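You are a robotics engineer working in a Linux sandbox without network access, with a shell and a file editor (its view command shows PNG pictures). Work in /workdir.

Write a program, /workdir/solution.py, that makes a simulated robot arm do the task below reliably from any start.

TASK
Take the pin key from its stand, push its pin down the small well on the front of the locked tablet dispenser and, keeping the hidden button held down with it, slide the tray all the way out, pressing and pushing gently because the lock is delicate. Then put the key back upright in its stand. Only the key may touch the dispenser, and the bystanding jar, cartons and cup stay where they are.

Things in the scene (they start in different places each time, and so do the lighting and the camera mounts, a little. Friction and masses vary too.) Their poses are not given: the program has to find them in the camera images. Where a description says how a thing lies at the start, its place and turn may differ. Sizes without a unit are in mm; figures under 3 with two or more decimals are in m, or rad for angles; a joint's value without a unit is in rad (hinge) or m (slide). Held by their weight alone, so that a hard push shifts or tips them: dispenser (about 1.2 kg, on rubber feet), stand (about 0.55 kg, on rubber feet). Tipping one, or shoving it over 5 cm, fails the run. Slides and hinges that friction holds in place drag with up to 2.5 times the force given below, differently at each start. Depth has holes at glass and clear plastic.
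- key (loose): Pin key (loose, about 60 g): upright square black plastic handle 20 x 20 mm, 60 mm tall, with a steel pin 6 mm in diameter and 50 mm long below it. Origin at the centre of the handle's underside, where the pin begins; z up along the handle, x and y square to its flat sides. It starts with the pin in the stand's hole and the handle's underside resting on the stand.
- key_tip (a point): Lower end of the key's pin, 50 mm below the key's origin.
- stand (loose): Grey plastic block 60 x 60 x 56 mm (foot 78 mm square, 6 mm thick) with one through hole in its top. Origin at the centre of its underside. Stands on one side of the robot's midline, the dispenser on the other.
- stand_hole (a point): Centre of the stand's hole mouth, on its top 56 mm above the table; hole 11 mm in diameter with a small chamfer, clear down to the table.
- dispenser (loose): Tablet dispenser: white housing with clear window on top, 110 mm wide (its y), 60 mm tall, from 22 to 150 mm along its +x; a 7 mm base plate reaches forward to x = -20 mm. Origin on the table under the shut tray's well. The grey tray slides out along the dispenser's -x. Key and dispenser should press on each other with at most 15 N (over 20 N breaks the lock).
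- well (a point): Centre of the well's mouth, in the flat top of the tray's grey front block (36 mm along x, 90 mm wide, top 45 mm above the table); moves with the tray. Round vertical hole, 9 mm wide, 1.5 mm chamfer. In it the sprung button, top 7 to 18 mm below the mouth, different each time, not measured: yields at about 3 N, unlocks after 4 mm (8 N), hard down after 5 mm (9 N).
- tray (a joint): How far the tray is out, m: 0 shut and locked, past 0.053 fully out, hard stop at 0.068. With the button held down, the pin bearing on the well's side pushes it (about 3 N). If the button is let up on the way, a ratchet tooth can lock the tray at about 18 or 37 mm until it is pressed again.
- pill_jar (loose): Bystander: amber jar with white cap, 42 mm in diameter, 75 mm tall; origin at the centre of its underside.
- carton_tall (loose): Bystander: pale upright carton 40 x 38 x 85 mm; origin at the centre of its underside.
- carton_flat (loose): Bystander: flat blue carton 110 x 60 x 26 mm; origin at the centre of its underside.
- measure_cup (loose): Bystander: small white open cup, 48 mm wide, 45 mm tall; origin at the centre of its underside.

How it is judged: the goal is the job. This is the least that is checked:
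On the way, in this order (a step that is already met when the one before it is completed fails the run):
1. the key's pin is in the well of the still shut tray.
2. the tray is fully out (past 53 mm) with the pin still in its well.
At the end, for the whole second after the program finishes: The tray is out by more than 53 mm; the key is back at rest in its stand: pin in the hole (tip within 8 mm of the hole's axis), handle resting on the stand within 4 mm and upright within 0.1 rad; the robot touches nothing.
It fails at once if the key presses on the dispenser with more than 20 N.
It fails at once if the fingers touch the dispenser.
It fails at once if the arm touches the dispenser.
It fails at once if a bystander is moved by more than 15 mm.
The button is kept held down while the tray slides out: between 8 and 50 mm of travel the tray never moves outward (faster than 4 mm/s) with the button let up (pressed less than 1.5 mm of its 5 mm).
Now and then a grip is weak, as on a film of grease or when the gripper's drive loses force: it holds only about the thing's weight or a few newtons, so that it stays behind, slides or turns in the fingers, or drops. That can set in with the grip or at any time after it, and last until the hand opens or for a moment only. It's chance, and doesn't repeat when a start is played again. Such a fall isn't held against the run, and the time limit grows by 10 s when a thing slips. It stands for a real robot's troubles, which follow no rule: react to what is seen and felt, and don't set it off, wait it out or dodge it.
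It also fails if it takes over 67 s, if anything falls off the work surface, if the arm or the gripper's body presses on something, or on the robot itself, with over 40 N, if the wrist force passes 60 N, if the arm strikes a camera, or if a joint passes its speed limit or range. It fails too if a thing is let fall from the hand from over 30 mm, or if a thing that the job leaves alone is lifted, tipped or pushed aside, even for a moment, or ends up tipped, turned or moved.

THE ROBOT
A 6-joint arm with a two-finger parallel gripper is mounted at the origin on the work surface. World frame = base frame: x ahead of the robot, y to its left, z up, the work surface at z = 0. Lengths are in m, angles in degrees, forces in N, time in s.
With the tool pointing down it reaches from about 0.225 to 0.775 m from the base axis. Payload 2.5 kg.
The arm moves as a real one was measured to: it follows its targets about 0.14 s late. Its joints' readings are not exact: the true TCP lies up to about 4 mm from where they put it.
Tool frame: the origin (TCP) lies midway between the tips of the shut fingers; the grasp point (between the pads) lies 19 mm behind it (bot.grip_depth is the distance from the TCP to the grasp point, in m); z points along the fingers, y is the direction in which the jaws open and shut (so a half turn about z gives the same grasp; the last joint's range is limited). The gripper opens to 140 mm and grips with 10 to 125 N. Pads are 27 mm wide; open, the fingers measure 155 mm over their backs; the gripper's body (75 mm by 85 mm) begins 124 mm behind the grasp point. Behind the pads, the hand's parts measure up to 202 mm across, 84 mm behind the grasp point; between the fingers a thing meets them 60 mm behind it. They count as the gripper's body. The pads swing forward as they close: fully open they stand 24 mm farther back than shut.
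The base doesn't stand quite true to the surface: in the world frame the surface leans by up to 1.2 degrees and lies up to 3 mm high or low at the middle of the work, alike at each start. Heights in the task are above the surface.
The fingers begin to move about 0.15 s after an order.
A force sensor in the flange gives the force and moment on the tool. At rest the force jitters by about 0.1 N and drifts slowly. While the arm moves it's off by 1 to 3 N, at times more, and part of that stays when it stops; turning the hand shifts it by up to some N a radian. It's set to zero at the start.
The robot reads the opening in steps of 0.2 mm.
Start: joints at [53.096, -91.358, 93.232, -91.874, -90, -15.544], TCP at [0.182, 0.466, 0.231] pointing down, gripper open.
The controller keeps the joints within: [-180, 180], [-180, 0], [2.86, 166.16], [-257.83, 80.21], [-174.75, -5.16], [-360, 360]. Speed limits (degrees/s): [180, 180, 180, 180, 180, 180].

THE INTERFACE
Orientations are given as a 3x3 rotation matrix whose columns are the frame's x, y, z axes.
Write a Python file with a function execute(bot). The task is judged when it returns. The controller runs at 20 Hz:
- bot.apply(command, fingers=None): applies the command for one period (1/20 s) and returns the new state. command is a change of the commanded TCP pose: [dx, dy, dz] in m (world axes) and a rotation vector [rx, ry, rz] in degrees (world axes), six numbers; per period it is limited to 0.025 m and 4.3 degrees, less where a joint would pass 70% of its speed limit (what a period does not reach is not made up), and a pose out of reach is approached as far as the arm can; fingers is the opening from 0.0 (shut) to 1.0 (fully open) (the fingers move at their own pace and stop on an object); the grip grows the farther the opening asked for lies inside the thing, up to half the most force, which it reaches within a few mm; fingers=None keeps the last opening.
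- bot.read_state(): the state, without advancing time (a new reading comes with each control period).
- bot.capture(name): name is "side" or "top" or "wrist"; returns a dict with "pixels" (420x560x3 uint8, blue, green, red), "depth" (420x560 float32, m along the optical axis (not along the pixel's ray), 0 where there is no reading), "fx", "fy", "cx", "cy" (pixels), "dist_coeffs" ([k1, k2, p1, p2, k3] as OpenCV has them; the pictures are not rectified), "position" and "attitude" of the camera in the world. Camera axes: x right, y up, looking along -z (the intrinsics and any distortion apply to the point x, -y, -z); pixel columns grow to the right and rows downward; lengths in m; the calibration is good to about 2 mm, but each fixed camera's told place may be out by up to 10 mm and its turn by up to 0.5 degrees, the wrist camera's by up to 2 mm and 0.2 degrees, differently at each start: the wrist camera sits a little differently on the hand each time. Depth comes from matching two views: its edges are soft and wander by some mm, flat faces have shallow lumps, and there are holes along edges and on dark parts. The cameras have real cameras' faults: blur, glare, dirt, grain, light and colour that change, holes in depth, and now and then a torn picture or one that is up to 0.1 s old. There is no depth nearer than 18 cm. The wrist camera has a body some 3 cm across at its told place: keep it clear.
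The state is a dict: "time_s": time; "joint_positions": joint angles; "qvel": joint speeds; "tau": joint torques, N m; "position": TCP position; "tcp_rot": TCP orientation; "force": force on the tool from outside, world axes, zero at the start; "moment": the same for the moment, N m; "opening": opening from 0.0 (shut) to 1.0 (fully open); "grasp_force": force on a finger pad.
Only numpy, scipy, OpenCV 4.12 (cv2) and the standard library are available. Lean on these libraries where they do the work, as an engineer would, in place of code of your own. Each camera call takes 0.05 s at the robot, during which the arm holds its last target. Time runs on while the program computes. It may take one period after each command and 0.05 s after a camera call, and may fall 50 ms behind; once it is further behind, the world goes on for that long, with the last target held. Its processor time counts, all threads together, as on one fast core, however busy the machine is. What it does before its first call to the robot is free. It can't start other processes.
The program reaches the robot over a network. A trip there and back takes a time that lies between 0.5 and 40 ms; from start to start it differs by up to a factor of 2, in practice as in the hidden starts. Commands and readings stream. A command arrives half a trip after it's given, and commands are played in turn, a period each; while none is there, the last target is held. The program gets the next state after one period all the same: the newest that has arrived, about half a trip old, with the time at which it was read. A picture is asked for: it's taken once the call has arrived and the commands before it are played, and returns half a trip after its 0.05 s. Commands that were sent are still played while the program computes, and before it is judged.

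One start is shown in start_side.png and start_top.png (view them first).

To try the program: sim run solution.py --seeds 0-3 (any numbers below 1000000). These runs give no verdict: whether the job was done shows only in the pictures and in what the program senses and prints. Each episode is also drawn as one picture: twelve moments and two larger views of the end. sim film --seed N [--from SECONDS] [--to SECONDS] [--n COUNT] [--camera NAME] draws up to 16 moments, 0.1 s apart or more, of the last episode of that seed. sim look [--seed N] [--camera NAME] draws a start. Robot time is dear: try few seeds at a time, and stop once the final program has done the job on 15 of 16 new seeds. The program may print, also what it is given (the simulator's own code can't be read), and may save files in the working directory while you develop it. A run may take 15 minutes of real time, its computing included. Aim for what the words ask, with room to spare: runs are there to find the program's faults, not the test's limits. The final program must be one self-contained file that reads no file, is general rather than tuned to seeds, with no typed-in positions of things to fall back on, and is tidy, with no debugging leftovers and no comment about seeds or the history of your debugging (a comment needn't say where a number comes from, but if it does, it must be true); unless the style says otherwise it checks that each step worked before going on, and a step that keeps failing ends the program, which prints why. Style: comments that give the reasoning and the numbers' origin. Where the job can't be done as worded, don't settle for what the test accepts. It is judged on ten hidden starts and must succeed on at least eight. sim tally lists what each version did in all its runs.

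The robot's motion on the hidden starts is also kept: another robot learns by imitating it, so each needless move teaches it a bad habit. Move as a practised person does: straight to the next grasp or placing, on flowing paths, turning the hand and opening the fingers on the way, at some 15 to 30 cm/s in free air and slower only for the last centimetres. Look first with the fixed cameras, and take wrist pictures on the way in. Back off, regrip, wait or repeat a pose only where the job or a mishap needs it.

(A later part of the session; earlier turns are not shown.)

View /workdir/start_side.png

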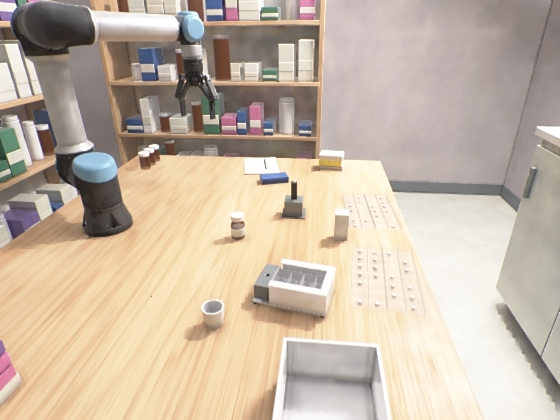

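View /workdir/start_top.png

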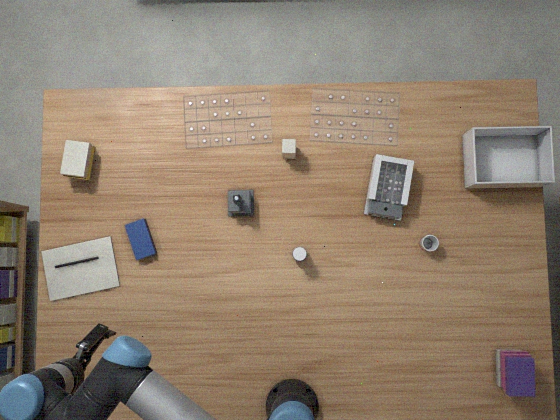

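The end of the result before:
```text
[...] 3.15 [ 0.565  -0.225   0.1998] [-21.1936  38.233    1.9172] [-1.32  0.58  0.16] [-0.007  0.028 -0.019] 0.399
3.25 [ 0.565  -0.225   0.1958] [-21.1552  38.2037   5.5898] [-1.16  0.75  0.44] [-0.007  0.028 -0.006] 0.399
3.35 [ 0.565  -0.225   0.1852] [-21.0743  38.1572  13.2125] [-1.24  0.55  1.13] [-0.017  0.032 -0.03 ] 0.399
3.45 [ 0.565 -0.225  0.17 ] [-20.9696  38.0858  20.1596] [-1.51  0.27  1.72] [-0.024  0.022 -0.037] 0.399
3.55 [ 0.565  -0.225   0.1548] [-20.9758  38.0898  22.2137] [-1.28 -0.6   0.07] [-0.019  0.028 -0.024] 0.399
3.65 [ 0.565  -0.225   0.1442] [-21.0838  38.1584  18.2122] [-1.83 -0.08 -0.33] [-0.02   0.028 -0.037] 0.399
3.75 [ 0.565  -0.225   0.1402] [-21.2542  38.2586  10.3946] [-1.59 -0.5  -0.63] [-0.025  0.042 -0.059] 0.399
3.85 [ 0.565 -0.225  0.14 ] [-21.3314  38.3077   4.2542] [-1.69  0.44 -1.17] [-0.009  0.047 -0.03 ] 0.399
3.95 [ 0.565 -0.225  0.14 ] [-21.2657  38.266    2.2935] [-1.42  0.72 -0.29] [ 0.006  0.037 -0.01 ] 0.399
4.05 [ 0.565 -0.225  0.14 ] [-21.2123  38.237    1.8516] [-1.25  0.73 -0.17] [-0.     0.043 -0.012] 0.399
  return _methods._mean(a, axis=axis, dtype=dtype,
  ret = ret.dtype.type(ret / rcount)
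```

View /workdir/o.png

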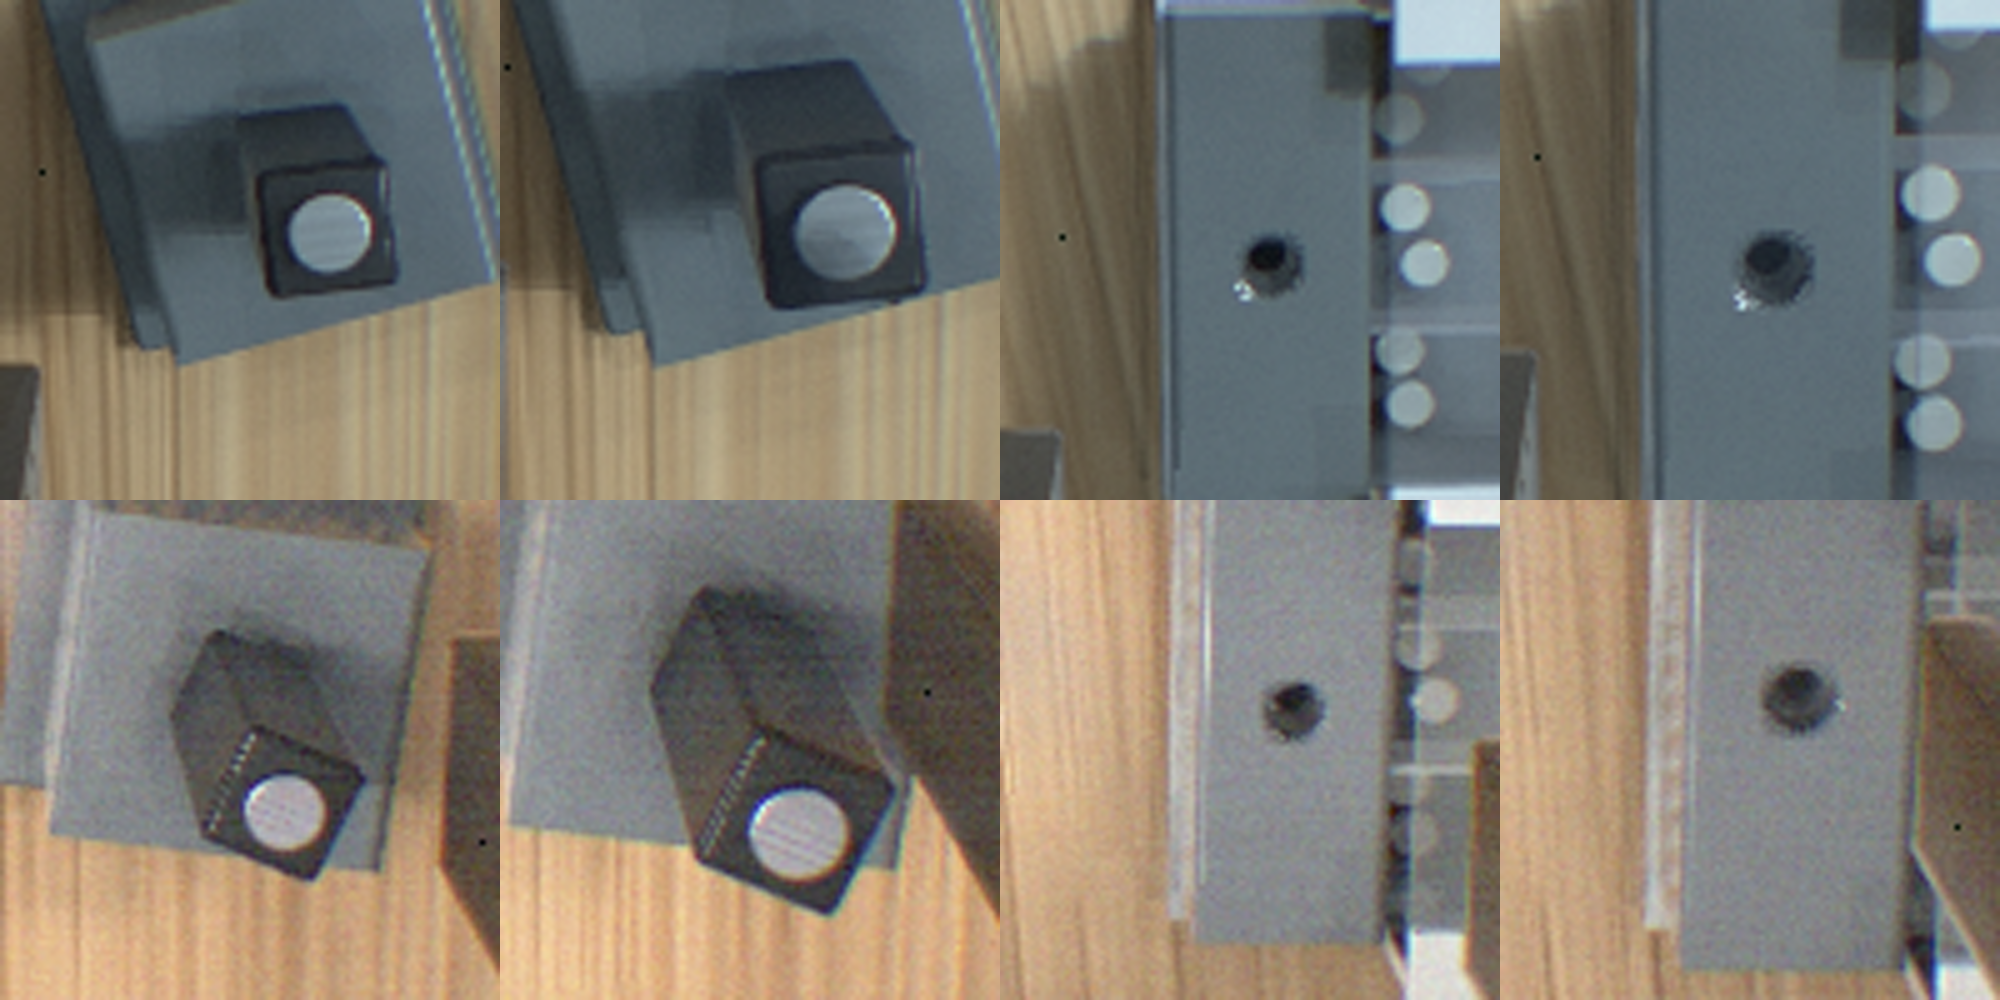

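```bash
cd /workdir; cat > core.py <<'E'
import numpy as np, cv2
from scipy.spatial.transform import Rotation
UP=np.array([0,0,1.])
def heading(a): return np.array([np.cos(a),np.sin(a),0.])
class View:
    def __init__(s,c,level=np.eye(3)):
        s.bgr=c['pixels'];s.depth=c['depth'];s.pos=level@c['position']
        s.grey=cv2.medianBlur(cv2.cvtColor(s.bgr,cv2.COLOR_BGR2GRAY),3).astype(np.float32)
        s.R=level@c['attitude']*[1,-1,-1]
        s.K=np.array([[c['fx'],0,c['cx']],[0,c['fy'],c['cy']],[0,0,1]])
        p=s.cloud(6);p=p[(s.depth[::6,::6]>0)&(abs(p[...,2])<.03)]
        A=np.c_[p[:,:2],np.ones(len(p))];m=np.ones(len(p),bool)
        for _ in range(5):
            s.plane=np.linalg.lstsq(A[m],p[m,2],rcond=None)[0];e=abs(A@s.plane-p[:,2]);m=e<3*np.median(e)
    def table(s,p): return np.asarray(p)[...,:2]@s.plane[:2]+s.plane[2]
    def rays(s,uv):
        n=(np.asarray(uv,float)-s.K[:2,2])/s.K.diagonal()[:2]
        return np.concatenate([n,np.ones_like(n[...,:1])],-1)@s.R.T
    def project(s,p):
        q=(np.asarray(p)-s.pos)@s.R
        return q[...,:2]/q[...,2:]*s.K.diagonal()[:2]+s.K[:2,2]
    def cloud(s,k=1):
        h,w=s.depth.shape
        return s.pos+s.rays(np.dstack(np.meshgrid(np.arange(0,w,k),np.arange(0,h,k))))*s.depth[::k,::k,None]
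    def plan(s,img,c,half,cell):
        n=round(half/cell)
        G=np.array([[0,cell,c[0]-n*cell],[cell,0,c[1]-n*cell],[0,0,c[2]]])-np.outer(s.pos,[0,0,1])
        return cv2.warpPerspective(img,s.K@s.R.T@G,(2*n+1,2*n+1),flags=cv2.INTER_LINEAR|cv2.WARP_INVERSE_MAP)
    def sample(s,p,img=None):
        uv=s.project(p).astype(np.float32).reshape(-1,np.shape(p)[-2],2)
        return cv2.remap(s.grey if img is None else img,uv,None,cv2.INTER_LINEAR).reshape(np.shape(p)[:-1])
def find_disc(v,c,half,radius,sign):
    cell=.0004;im=np.log(v.plan(v.grey,c,half+radius+.004,cell)+10)
    n=round((radius+.003)/cell);r=np.hypot(*np.mgrid[-n:n+1,-n:n+1])*cell
    T=(sign*np.clip((radius-r)/.0006,-1,1)).astype(np.float32)
    s=cv2.matchTemplate(im,T,cv2.TM_CCOEFF_NORMED);i=np.unravel_index(s.argmax(),s.shape)
    return c+np.r_[(np.array(i)-(len(s)-1)/2)*cell,0],s[i]
def key_yaw(v,top):
    a=np.radians(np.arange(0,360,1.));n=np.c_[np.cos(a),np.sin(a),0*a][:,None];t=np.c_[-np.sin(a),np.cos(a),0*a][:,None]
    along=np.linspace(-.008,.008,17)[None,:,None];g=np.log(v.grey+10);sc=0
    def edge(c):
        return np.array([v.sample(c+n*r+t*along,g) for r in np.arange(.008,.0125,.0005)])
    e=edge(top);d=e[2:]-e[:-2];s=(d.mean(2)**2).sum(0)**.5
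    e=edge(top-.06*UP);d=e[2:]-e[:-2];s=s+(d.mean(2)**2).sum(0)**.5*(n[:,0]@(v.pos-top)>.02)
    s=s.reshape(4,90).sum(0);return a[s.argmax()],s
E
cat > t2.py <<'E'
import pickle,glob,time
from core import *
np.set_printoptions(precision=4,suppress=True,linewidth=200)
for f in sorted(glob.glob('d/e*')):
    g=pickle.load(open(f,'rb'))
    for j,(c,s,n) in enumerate(g['pics']):
        t=time.process_time();v=View(c)
        if j<4:
            for r in (.0055,.006,.0065):
                p,q=find_disc(v,np.r_[g['key'],v.table(g['key'])+.1165],.025,r,1);print(j,r,p,q)
            a,s=key_yaw(v,p);print(np.degrees(a),s[::6].round(2),time.process_time()-t)
        else:
            for r in (.004,.0045,.005):print(j,r,*find_disc(v,np.r_[g['well'],v.table(g['well'])+.045],.02,r,-1),g['well'])
E
python3 t2.py
```

```text
0 0.0055 [0.5026 0.169  0.1155] 0.46201497
0 0.006 [0.5026 0.169  0.1155] 0.4364554
0 0.0065 [0.4922 0.1762 0.1155] 0.41166177
64.0 [0.58 0.48 0.38 0.35 0.34 0.33 0.34 0.53 0.54 0.62 0.68 0.68 0.59 0.57 0.6 ] 0.04855995999999996
1 0.0055 [0.4914 0.1902 0.1152] 0.8943582
1 0.006 [0.4914 0.1906 0.1152] 0.9093321
1 0.0065 [0.4914 0.1906 0.1152] 0.81922346
8.0 [1.63 1.89 1.8  1.51 1.17 1.01 0.88 0.76 0.92 0.89 0.89 0.92 0.99 1.11 1.3 ] 0.045997964999999974
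2 0.0055 [0.491  0.1902 0.1151] 0.91598547
2 0.006 [0.4906 0.1902 0.1151] 0.9351741
2 0.0065 [0.4906 0.1902 0.1151] 0.8465417
7.0 [2.22 2.82 2.38 1.74 1.35 1.08 0.87 0.96 0.9  0.88 0.91 0.95 1.07 1.25 1.6 ] 0.032191634999999996
3 0.0055 [0.491  0.1902 0.1153] 0.8677501
3 0.006 [0.4906 0.1902 0.1153] 0.86459565
3 0.0065 [0.4906 0.1906 0.1153] 0.7517227
7.0 [2.39 2.97 2.49 1.96 1.53 1.23 1.04 0.9  1.05 1.01 1.04 1.09 1.24 1.48 1.83] 0.010634876999999987
4 0.004 [ 0.5639 -0.1029  0.0469] 0.8761661 [ 0.5615 -0.1017]
4 0.0045 [ 0.5639 -0.1033  0.0469] 0.87873816 [ 0.5615 -0.1017]
4 0.005 [ 0.5639 -0.1037  0.0469] 0.8746104 [ 0.5615 -0.1017]
5 0.004 [ 0.5639 -0.1029  0.0472] 0.85361916 [ 0.5615 -0.1017]
5 0.0045 [ 0.5639 -0.1033  0.0472] 0.89957666 [ 0.5615 -0.1017]
5 0.005 [ 0.5639 -0.1037  0.0472] 0.9250099 [ 0.5615 -0.1017]
0 0.0055 [ 0.5442 -0.2054  0.1254] 0.4172647
0 0.006 [ 0.5442 -0.205   0.1254] 0.41605625
0 0.0065 [ 0.5686 -0.2218  0.1254] 0.39386177
25.0 [0.26 0.45 1.02 1.49 1.58 1.6  1.46 1.42 1.44 1.51 1.39 1.04 0.43 0.24 0.17] 0.011563547999999924
1 0.0055 [ 0.5662 -0.2234  0.1249] 0.79059273
1 0.006 [ 0.5662 -0.223   0.1249] 0.76150817
1 0.0065 [ 0.5662 -0.223   0.1249] 0.64031094
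66.0 [1.37 1.24 1.15 0.93 0.93 0.97 1.11 1.16 1.24 1.42 1.66 1.8  1.7  1.55 1.48] 0.01160935800000007
2 0.0055 [ 0.5662 -0.225   0.1248] 0.88731563
2 0.006 [ 0.5662 -0.225   0.1248] 0.87933135
2 0.0065 [ 0.5662 -0.225   0.1248] 0.75956815
66.0 [1.3  1.18 1.04 0.84 0.84 0.89 1.01 1.12 1.28 1.58 2.06 2.46 2.2  1.75 1.45] 0.010471687999999979
3 0.0055 [ 0.5662 -0.225   0.1245] 0.82508856
3 0.006 [ 0.5662 -0.225   0.1245] 0.79384947
3 0.0065 [ 0.5662 -0.2246  0.1245] 0.64611495
66.0 [1.37 1.24 1.15 1.01 1.02 1.09 1.33 1.51 1.68 1.91 2.38 2.87 2.41 1.78 1.52] 0.010542506999999923
4 0.004 [0.4504 0.2672 0.0476] 0.87274694 [0.4432 0.2576]
4 0.0045 [0.45   0.2668 0.0476] 0.91625154 [0.4432 0.2576]
4 0.005 [0.45   0.2668 0.0476] 0.92885834 [0.4432 0.2576]
5 0.004 [0.4496 0.2672 0.0473] 0.8460842 [0.4432 0.2576]
5 0.0045 [0.4496 0.2668 0.0473] 0.90739816 [0.4432 0.2576]
5 0.005 [0.45   0.2664 0.0473] 0.94277024 [0.4432 0.2576]
```

```bash
cd /workdir; (sed '/^if __name__/,$d' coarse.py | sed 's/class View/class V0/'; cat core.py; cat <<'E'
import pickle,os
def down(a):
    y=np.array([np.cos(a),np.sin(a),0]);z=np.array([0,0,-1.]);return np.c_[np.cross(y,z),y,z]
def execute(bot):
    s=bot.read_state();log=[];pics=[]
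    top=bot.capture('top');w=View(bot.capture('wrist'));n=np.r_[-w.plane[:2],1];n/=np.linalg.norm(n);Q=Rot.from_rotvec(np.cross(n,UP)).as_matrix()
    print(np.degrees(w.plane[:2]))
    T={'p':Q@s['position'],'R':Q@s['tcp_rot']}
    def step(p,R,f=None):
        s=bot.apply(np.r_[Q.T@(p-T['p']),Q.T@np.degrees(Rot.from_matrix(R@T['R'].T).as_rotvec())],f);T['p']=p;T['R']=R;log.append((p,R,s));return s
    def go(p,R,dur,f=None):
        p=np.array(p);p0=T['p'];R0=T['R'];rv=Rot.from_matrix(R@R0.T).as_rotvec();n=int(dur*20)
        for i in range(1,n+1):
            u=i/n;u=u**3*(10-15*u+6*u*u);step(p0+(p-p0)*u,Rot.from_rotvec(rv*u).as_matrix()@R0,f)
        for i in range(6):step(p,R)
    def pic(): 
        c=bot.capture('wrist');pics.append((c,bot.read_state(),len(log)));return View(c,Q)
    key,well,a=survey(V0(top))
    go([*key,.16],down(0),3.5,.4);v=pic()
    p,q=find_disc(v,np.r_[key,v.table(key)+.1165],.025,.0057,1);yaw=(key_yaw(v,p)[0]+np.pi/4)%(np.pi/2)-np.pi/4;print(p,q,yaw);assert q>.65
    go(p+.02*UP,down(yaw),1);pic();g=p-.0405*UP
    go(g,down(yaw),.8);go(g,down(yaw),.5,0.);pic()
    def probe(d,n,lim):
        f0=bot.read_state()['force'];p=T['p'].copy()
        for i in range(n):
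            s=step(T['p']+np.array(d),T['R']);print(((T['p']-p)*1e3).round(2),((Q@s['position']-p)*1e3).round(2),(s['force']-f0).round(2),s['grasp_force'],s['opening'])
            if np.linalg.norm(s['force']-f0)>lim:break
        for i in range(6):
            s=step(T['p'],T['R']);print(' h',((Q@s['position']-p)*1e3).round(2),(s['force']-f0).round(2))
        go(p,T['R'],.3)
    probe([0,0,-.0001],25,10)
    go(g+.035*UP,down(yaw),.6);pic()
    probe(heading(yaw)*.0002,22,1.5)
    go(g+.105*UP,down(yaw),.8);pic()
    go([*well,.18],down(a),3);v=pic()
    w,q=find_disc(v,np.r_[well,v.table(well)+.045],.02,.005,-1);print(w,q)
    go(w+.1*UP,down(a),.7);pic();go(w+.08*UP,down(a),.5);pic()
    go([*well,.18],down(a),.7);go(g+.105*UP,down(yaw),3);go(g+.06*UP,down(yaw),.7);pic()
    pickle.dump(dict(top=top,pics=pics,log=log,key=p,well=w,a=a,Q=Q,g=g),open('d/h%d.pkl'%(key[0]*1000),'wb'))
E
) > ex2.py; sim run ex2.py --seeds 7-8
cat > s3.py <<'E'
import pickle,numpy as np,cv2,glob
rows=[]
for f in sorted(glob.glob('d/h*')):
    g=pickle.load(open(f,'rb'));a=[cv2.resize(c['pixels'][140:290,255:380],None,fx=4,fy=4,interpolation=cv2.INTER_CUBIC) for c,s,n in g['pics'][1:]]
    rows+=[np.hstack(a[:4]),np.hstack(a[4:])]
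cv2.imwrite('o.png',np.vstack(rows))
E
python3 s3.py
```

View /workdir/o.png

```text
seed 7: ran (24.78 s, 0.07 s of it while the program computed)
  peaks (forces smoothed over 0.04 s; joint_speed as a share of its limit): {'wrist_N': 17.7, 'joint_speed': 0.21}
  printed:
    [ 0.32777529 -0.52608689]
    key [0.481 0.183] 0.87 0.4 disp 0.47 0.09 0.86 0.76 [ 0.561 -0.102] -11
    [0.4914     0.189      0.11419862] 0.92498296 0.13962634015954634
    [ 0.   0.  -0.1] [0.11 0.01 0.24] [ 0.14 -0.24 -0.03] 60.924038887023926 0.1309
    [ 0.   0.  -0.2] [0.11 0.02 0.23] [0.06 0.1  0.35] 60.94252109527588 0.1309
    [ 0.   0.  -0.3] [0.13 0.01 0.22] [-0.53  0.13  1.76] 60.971009731292725 0.1309
    [ 0.   0.  -0.4] [0.15 0.01 0.2 ] [-1.08 -0.2   2.96] 61.17376685142517 0.1309
    [ 0.   0.  -0.5] [0.16 0.02 0.17] [-1.19 -0.3   4.21] 61.4159882068634 0.1309
    [ 0.   0.  -0.6] [0.18 0.02 0.15] [-1.5  -0.44  5.77] 61.56421959400177 0.1309
    [ 0.   0.  -0.7] [0.21 0.03 0.13] [-2.69 -0.25  6.79] 61.71636521816254 0.1309
    [ 0.   0.  -0.8] [0.23 0.03 0.11] [-3.13 -0.69  8.68] 61.86834096908569 0.1309
    [ 0.   0.  -0.9] [0.25 0.04 0.08] [-3.44 -0.24  9.67] 62.02196717262268 0.1309
     h [0.27 0.05 0.06] [-3.94 -0.81 11.51]
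     h [0.29 0.04 0.04] [-4.63 -0.83 12.11]
     h [0.29 0.05 0.04] [-4.74 -0.83 12.53]
     h [0.3  0.05 0.04] [-4.52 -0.99 12.79]
     h [0.3  0.05 0.04] [-4.7  -0.74 12.62]
     h [0.3  0.05 0.04] [-4.72 -0.58 12.78]
    [0.2  0.03 0.  ] [-0.05 -0.01 -0.07] [-0.31  0.41 -0.27] 60.77837347984314 0.1309
    [0.4  0.06 0.  ] [-0.01  0.   -0.06] [-0.41  0.47 -0.43] 60.77819108963013 0.1309
    [0.59 0.08 0.  ] [ 0.1   0.01 -0.06] [-0.52  0.15 -0.45] 60.77848434448242 0.1309
    [0.79 0.11 0.  ] [ 0.24  0.03 -0.06] [-0.12  0.   -0.15] 60.77844858169556 0.1309
    [0.99 0.14 0.  ] [ 0.42  0.06 -0.05] [-0.18 -0.39 -0.26] 60.77866315841675 0.1309
    [1.19 0.17 0.  ] [ 0.6   0.08 -0.05] [ 0.01  0.03 -0.3 ] 60.77853798866272 0.1309
    [1.39 0.19 0.  ] [ 0.8   0.11 -0.05] [-0.32 -0.2  -0.13] 60.778852701187134 0.1309
    [1.58 0.22 0.  ] [ 0.99  0.14 -0.05] [ 0.28  0.23 -0.21] 60.77874541282654 0.1309
    [1.78 0.25 0.  ] [ 1.19  0.16 -0.06] [-0.23  0.44 -0.35] 60.77847361564636 0.1309
    [1.98 0.28 0.  ] [ 1.38  0.19 -0.06] [-0.62  0.06 -0.55] 60.77863812446594 0.1309
    [2.18 0.31 0.  ] [ 1.59  0.22 -0.06] [-0.25  0.34 -0.64] 60.77804446220398 0.1309
    [2.38 0.33 0.  ] [ 1.78  0.25 -0.06] [-0.17  0.26 -0.45] 60.77711462974548 0.1309
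    [2.57 0.36 0.  ] [ 1.98  0.28 -0.06] [-0.4   0.27 -0.62] 60.777318477630615 0.1309
    [2.77 0.39 0.  ] [ 2.18  0.31 -0.05] [-0.48 -0.24 -0.49] 60.77789068222046 0.1309
    [2.97 0.42 0.  ] [ 2.38  0.33 -0.05] [-0.2   0.03 -0.37] 60.77794432640076 0.1309
    [3.17 0.45 0.  ] [ 2.58  0.36 -0.05] [-0.49  0.26 -0.36] 60.77790141105652 0.1309
    [3.37 0.47 0.  ] [ 2.78  0.38 -0.06] [-0.51  0.33 -0.12] 60.777719020843506 0.1309
    [3.56 0.5  0.  ] [ 2.97  0.41 -0.05] [-0.53  0.43 -0.48] 60.77775478363037 0.1309
    [3.76 0.53 0.  ] [ 3.17  0.44 -0.06] [-0.63 -0.21 -0.14] 60.77819108963013 0.1309
    [3.96 0.56 0.  ] [ 3.37  0.47 -0.06] [-0.62  0.19 -0.17] 60.77823758125305 0.1309
    [4.16 0.58 0.  ] [ 3.56  0.5  -0.06] [-0.06 -0.24 -0.37] 60.77802300453186 0.1309
    [4.36 0.61 0.  ] [ 3.76  0.53 -0.06] [-0.68 -0.15 -0.32] 60.778480768203735 0.1309
     h [ 3.96  0.56 -0.06] [-0.31  0.08  0.09]
     h [ 4.12  0.58 -0.06] [-0.57  0.02 -0.08]
     h [ 4.22  0.58 -0.06] [-0.13  0.01  0.02]
     h [ 4.26  0.6  -0.06] [-0.34  0.29  0.02]
     h [ 4.29  0.59 -0.05] [-0.09 -0.28 -0.23]
     h [ 4.3   0.6  -0.06] [-0.28  0.29 -0.39]
    [ 0.56466983 -0.10413528  0.04291217] 0.93614846
seed 8: ran (24.84 s, 0.07 s of it while the program computed)
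  peaks (forces smoothed over 0.04 s; joint_speed as a share of its limit): {'wrist_N': 15.28, 'joint_speed': 0.35}
  printed:
    [ 0.40698498 -0.45957345]
    key [ 0.583 -0.138] 0.74 0.34 disp 0.5 0.1 0.92 0.79 [0.427 0.33 ] 13
    [ 0.5778     -0.1492      0.11517024] 0.90182984 -0.27925268031909267
    [ 0.   0.  -0.1] [ 0.15 -0.08  0.27] [-0.25 -0.13 -0.38] 61.06622815132141 0.1295642857142857
    [ 0.   0.  -0.2] [ 0.15 -0.08  0.25] [-0.51  0.27  0.81] 61.069546937942505 0.1295642857142857
    [ 0.   0.  -0.3] [ 0.17 -0.09  0.24] [-0.39  0.31  1.55] 61.08636975288391 0.1295642857142857
    [ 0.   0.  -0.4] [ 0.18 -0.09  0.22] [-0.93  0.39  2.7 ] 61.25087857246399 0.1295642857142857
    [ 0.   0.  -0.5] [ 0.19 -0.1   0.2 ] [-1.45  0.62  3.67] 61.466020345687866 0.1295642857142857
    [ 0.   0.  -0.6] [ 0.21 -0.11  0.18] [-1.95  0.64  5.02] 61.607526540756226 0.1295642857142857
    [ 0.   0.  -0.7] [ 0.23 -0.12  0.16] [-2.39  0.92  6.34] 61.73184871673584 0.1295642857142857
    [ 0.   0.  -0.8] [ 0.24 -0.12  0.13] [-2.79  1.35  7.18] 61.857014894485474 0.1295642857142857
    [ 0.   0.  -0.9] [ 0.26 -0.14  0.11] [-3.41  1.55  8.35] 61.982810497283936 0.1295642857142857
    [ 0.  0. -1.] [ 0.28 -0.15  0.09] [-3.63  1.4   9.56] 62.10858464241028 0.1295642857142857
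     h [ 0.3  -0.16  0.07] [-4.02  1.75 10.54]
     h [ 0.31 -0.16  0.06] [-4.08  2.19 11.47]
     h [ 0.32 -0.16  0.06] [-4.33  1.67 11.56]
     h [ 0.32 -0.16  0.06] [-4.21  1.51 11.68]
     h [ 0.32 -0.17  0.06] [-4.55  2.2  11.55]
     h [ 0.33 -0.17  0.06] [-4.51  1.52 11.8 ]
    [ 0.19 -0.06  0.  ] [-0.04  0.01 -0.07] [0.02 0.17 0.26] 60.78751087188721 0.1295642857142857
    [ 0.38 -0.11  0.  ] [ 0.    0.01 -0.06] [-0.33  0.03  0.01] 60.78777551651001 0.1295642857142857
    [ 0.58 -0.17  0.  ] [ 0.1  -0.02 -0.06] [ 0.08 -0.11  0.41] 60.787614583969116 0.1295642857142857
    [ 0.77 -0.22  0.  ] [ 0.24 -0.06 -0.06] [0.07 0.01 0.56] 60.786956548690796 0.1295642857142857
    [ 0.96 -0.28  0.  ] [ 0.41 -0.11 -0.06] [-0.09  0.07  0.17] 60.78743934631348 0.1295642857142857
    [ 1.15 -0.33  0.  ] [ 0.59 -0.16 -0.07] [-0.56  0.01  0.16] 60.787872076034546 0.1295642857142857
    [ 1.35 -0.39  0.  ] [ 0.78 -0.21 -0.07] [-0.57  0.32  0.52] 60.78672409057617 0.1295642857142857
    [ 1.54 -0.44  0.  ] [ 0.97 -0.27 -0.07] [-0.2  -0.21  0.1 ] 60.78702092170715 0.1295642857142857
    [ 1.73 -0.5   0.  ] [ 1.16 -0.33 -0.06] [-0.22 -0.35  0.45] 60.78696370124817 0.1295642857142857
    [ 1.92 -0.55  0.  ] [ 1.35 -0.38 -0.07] [-0.25  0.05  0.7 ] 60.78636646270752 0.1295642857142857
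    [ 2.11 -0.61  0.  ] [ 1.54 -0.44 -0.06] [-0.24 -0.2   0.46] 60.78712463378906 0.1295642857142857
    [ 2.31 -0.66  0.  ] [ 1.73 -0.48 -0.07] [ 0.04 -0.16  0.7 ] 60.78662395477295 0.1295642857142857
    [ 2.5  -0.72  0.  ] [ 1.93 -0.54 -0.06] [-0.3  -0.15  0.34] 60.78689932823181 0.1295642857142857
    [ 2.69 -0.77  0.  ] [ 2.13 -0.6  -0.06] [-0.42 -0.14  0.67] 60.78657031059265 0.1295642857142857
    [ 2.88 -0.83  0.  ] [ 2.31 -0.65 -0.07] [-0.2   0.02  0.45] 60.78724980354309 0.1295642857142857
    [ 3.08 -0.88  0.  ] [ 2.51 -0.71 -0.06] [-0.42  0.    0.45] 60.787339210510254 0.1295642857142857
    [ 3.27 -0.94  0.  ] [ 2.7  -0.77 -0.07] [-0.08 -0.15  0.91] 60.78733563423157 0.1295642857142857
    [ 3.46 -0.99  0.  ] [ 2.89 -0.82 -0.07] [-0.31 -0.15  1.05] 60.78744292259216 0.1295642857142857
    [ 3.65 -1.05  0.  ] [ 3.08 -0.87 -0.06] [-0.26  0.1   0.84] 60.7872211933136 0.1295642857142857
    [ 3.85 -1.1   0.  ] [ 3.27 -0.93 -0.07] [0.01 0.11 0.67] 60.787203311920166 0.1295642857142857
    [ 4.04 -1.16  0.  ] [ 3.46 -0.99 -0.07] [ 0.15 -0.    1.06] 60.78721046447754 0.1295642857142857
    [ 4.23 -1.21  0.  ] [ 3.64 -1.04 -0.08] [-0.56 -0.23  1.  ] 60.805184841156006 0.1295642857142857
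     h [ 3.76 -1.07 -0.1 ] [-0.87  0.07  1.08]
     h [ 3.86 -1.09 -0.11] [-1.41  0.04  1.9 ]
     h [ 3.91 -1.11 -0.12] [-1.72  0.25  2.03]
     h [ 3.94 -1.11 -0.12] [-1.83  0.11  2.28]
     h [ 3.95 -1.13 -0.12] [-1.88  0.3   1.95]
     h [ 3.95 -1.12 -0.12] [-2.01  0.62  2.14]
    [0.42545039 0.33680392 0.04314841] 0.9642565
seed 7 drawn, picture: /workdir/pics/film_13_7.png
seed 8 drawn, picture: /workdir/pics/film_13_8.png
2 run
```

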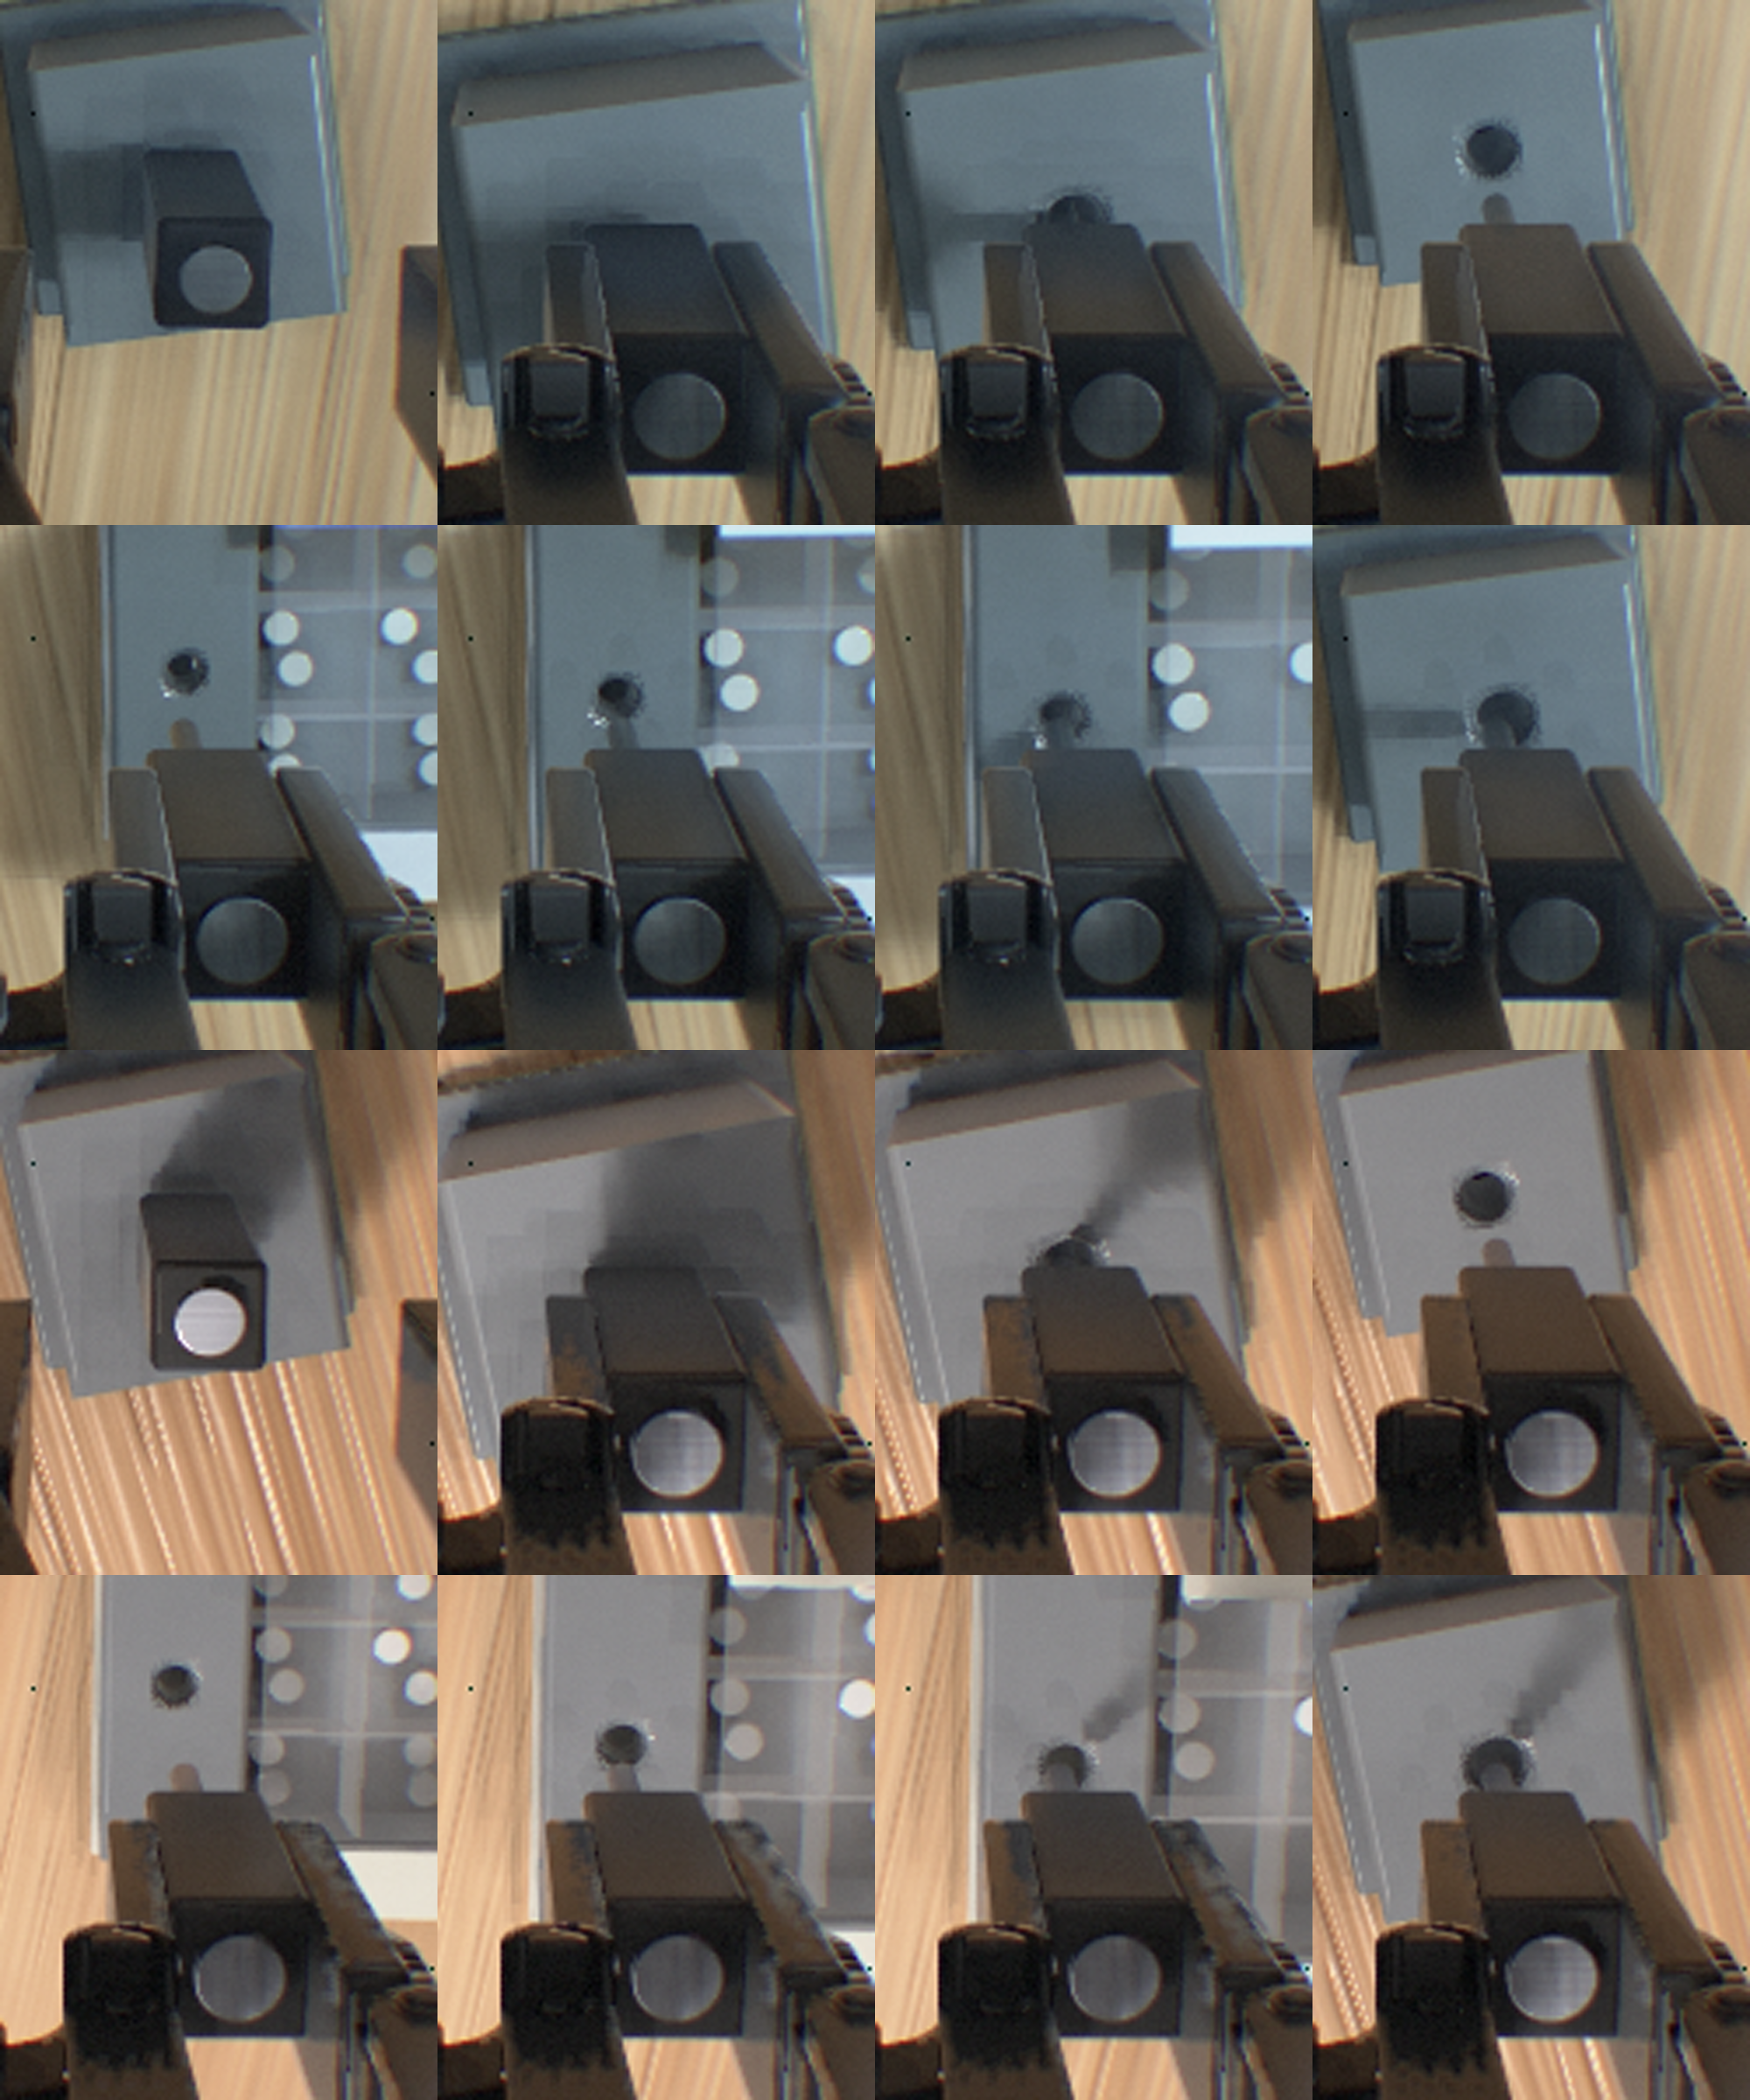

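```bash
cd /workdir; cat > s4.py <<'E'
import pickle,glob
from core import *
np.set_printoptions(precision=2,suppress=True,linewidth=200)
rows=[]
for f in sorted(glob.glob('d/h*')):
    g=pickle.load(open(f,'rb'));Q=g['Q'];a=[];b=[]
    for j,(c,s,n) in enumerate(g['pics']):
        v=View(c,Q);p=Q@s['position'];R=Q@s['tcp_rot']
        if j<2:
            cap,q=find_disc(v,g['key'],.008,.0057,1)
        else: cap,q=find_disc(v,p+.0405*UP,.008,.0057,1)
        P=v.cloud();m=(np.linalg.norm(np.dstack(np.meshgrid(np.arange(560),np.arange(420)))-v.project(cap),axis=2)<7)&(v.depth>0)
        print(j,R.T@(cap-p)*1e3,q,m.sum(),R.T@(np.median(P[m],0)-p)*1e3,'table',v.table(p)*1e3, cap*1e3)
        if j in(4,5): print('   hole',[ (find_disc(v,np.r_[p[:2],v.table(p)+(.056 if j==4 else .045)],.012,r,-1)[0]*1e3) for r in ((.0055,.006) if j==4 else (.0045,.005))])
        if j in(2,4,5,6):
            k=8;im=cv2.resize(c['pixels'][175:285,285:350],None,fx=k,fy=k,interpolation=cv2.INTER_CUBIC);im=cv2.convertScaleAbs(im,alpha=1.5)
            def dot(x):
                u=(v.project(x)-[285,175]+.5)*k;cv2.circle(im,tuple(u.astype(int)),2,(0,0,255),-1)
            for t in np.arange(0,6.28,.5):
                d=R@[np.cos(t),np.sin(t),0];dot(cap+.0057*d);dot(cap+R[:,2]*.1105+.003*d)
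            for sx in(-1,1):
                for sy in(-1,1):dot(cap+R@[.01*sx,.01*sy,.0005]);dot(cap+R@[.01*sx,.01*sy,.0605])
            a.append(im)
            if j==5:
                z=cv2.applyColorMap(np.clip((v.depth-.18)/.14*255,0,255).astype(np.uint8),cv2.COLORMAP_TURBO);z[v.depth==0]=0
                a.append(cv2.resize(z[175:285,285:350],None,fx=k,fy=k,interpolation=0))
    rows.append(np.hstack(a))
cv2.imwrite('o.png',np.vstack(rows))
E
python3 s4.py
```

View /workdir/o.png

```text
0 [ 6.   10.41 45.79] 0.9249841 154 [ 6.66 10.17 43.2 ] table -2.3013955074002506 [491.4 189.  114.2]
1 [ 0.    0.01 20.  ] 0.85780835 155 [ 1.   -0.22 17.24] table -2.2137830057055017 [491.4 189.  114.2]
2 [  0.62  -1.51 -40.5 ] 0.73098016 153 [  1.74  -1.77 -43.28] table -2.0439396084157777 [489.91 189.41 114.44]
3 [  0.56  -1.14 -40.5 ] 0.7221679 156 [  1.66  -1.48 -43.22] table -2.117813316482449 [490.16 189.39 149.12]
4 [  0.56  -1.14 -40.5 ] 0.71634144 156 [  1.61  -1.49 -43.12] table -2.371344491093796 [490.17 189.39 219.13]
   hole [array([492.17, 188.59,  53.63]), array([492.17, 188.59,  53.63])]
5 [  0.01  -2.05 -40.5 ] 0.58759207 154 [  1.17  -2.34 -43.18] table -2.0879827729972447 [ 559.43 -101.32  220.43]
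   hole [array([ 564.63, -104.12,   42.91]), array([ 564.63, -104.12,   42.91])]
6 [  0.01  -2.05 -40.5 ] 0.59469444 152 [  1.1   -2.35 -43.15] table -1.9561222004056915 [ 562.63 -103.72  183.36]
7 [  0.01  -2.05 -40.5 ] 0.61862516 152 [  1.08  -2.32 -43.13] table -1.9071710418662977 [ 562.62 -103.72  163.36]
8 [  0.56  -1.14 -40.5 ] 0.7353127 156 [  1.73  -1.52 -43.35] table -2.185662006757364 [490.15 189.39 174.16]
0 [-11.2   -5.2   44.83] 0.90183014 153 [-10.37  -5.11  42.46] table -1.329778396765295 [ 577.8  -149.2   115.17]
1 [ 0.55 -0.99 20.  ] 0.8897657 154 [ 1.23 -1.19 17.71] table -1.2878551369051943 [ 577.   -148.4   115.17]
2 [  1.09  -1.95 -40.5 ] 0.7148261 153 [  1.96  -2.2  -42.6 ] table -1.3380610808672384 [ 576.35 -147.68  115.44]
3 [  1.1   -1.98 -40.5 ] 0.71060497 152 [  1.96  -2.24 -42.59] table -1.2474386819829129 [ 576.16 -147.59  150.08]
4 [  1.1   -1.98 -40.5 ] 0.7002869 154 [  1.88  -2.22 -42.56] table -1.2597701826475052 [ 576.17 -147.59  220.08]
   hole [array([ 576.97, -148.79,   54.74]), array([ 576.97, -148.79,   54.74])]
5 [  1.32  -2.17 -40.5 ] 0.6481347 150 [  2.25  -2.4  -42.61] table -1.8516680376858234 [424.61 330.79 220.44]
   hole [array([425.81, 337.19,  43.15]), array([425.41, 336.79,  43.15])]
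6 [  1.32  -2.17 -40.5 ] 0.6477807 150 [  2.22  -2.26 -42.54] table -1.8564193858669886 [423.01 337.58 183.61]
7 [  1.32  -2.17 -40.5 ] 0.6617538 150 [  2.26  -2.45 -42.64] table -1.8939098912195853 [423.   337.58 163.61]
8 [  1.1   -1.99 -40.5 ] 0.6994405 153 [  1.85  -2.23 -42.68] table -1.257176402914513 [ 576.16 -147.57  175.12]
```

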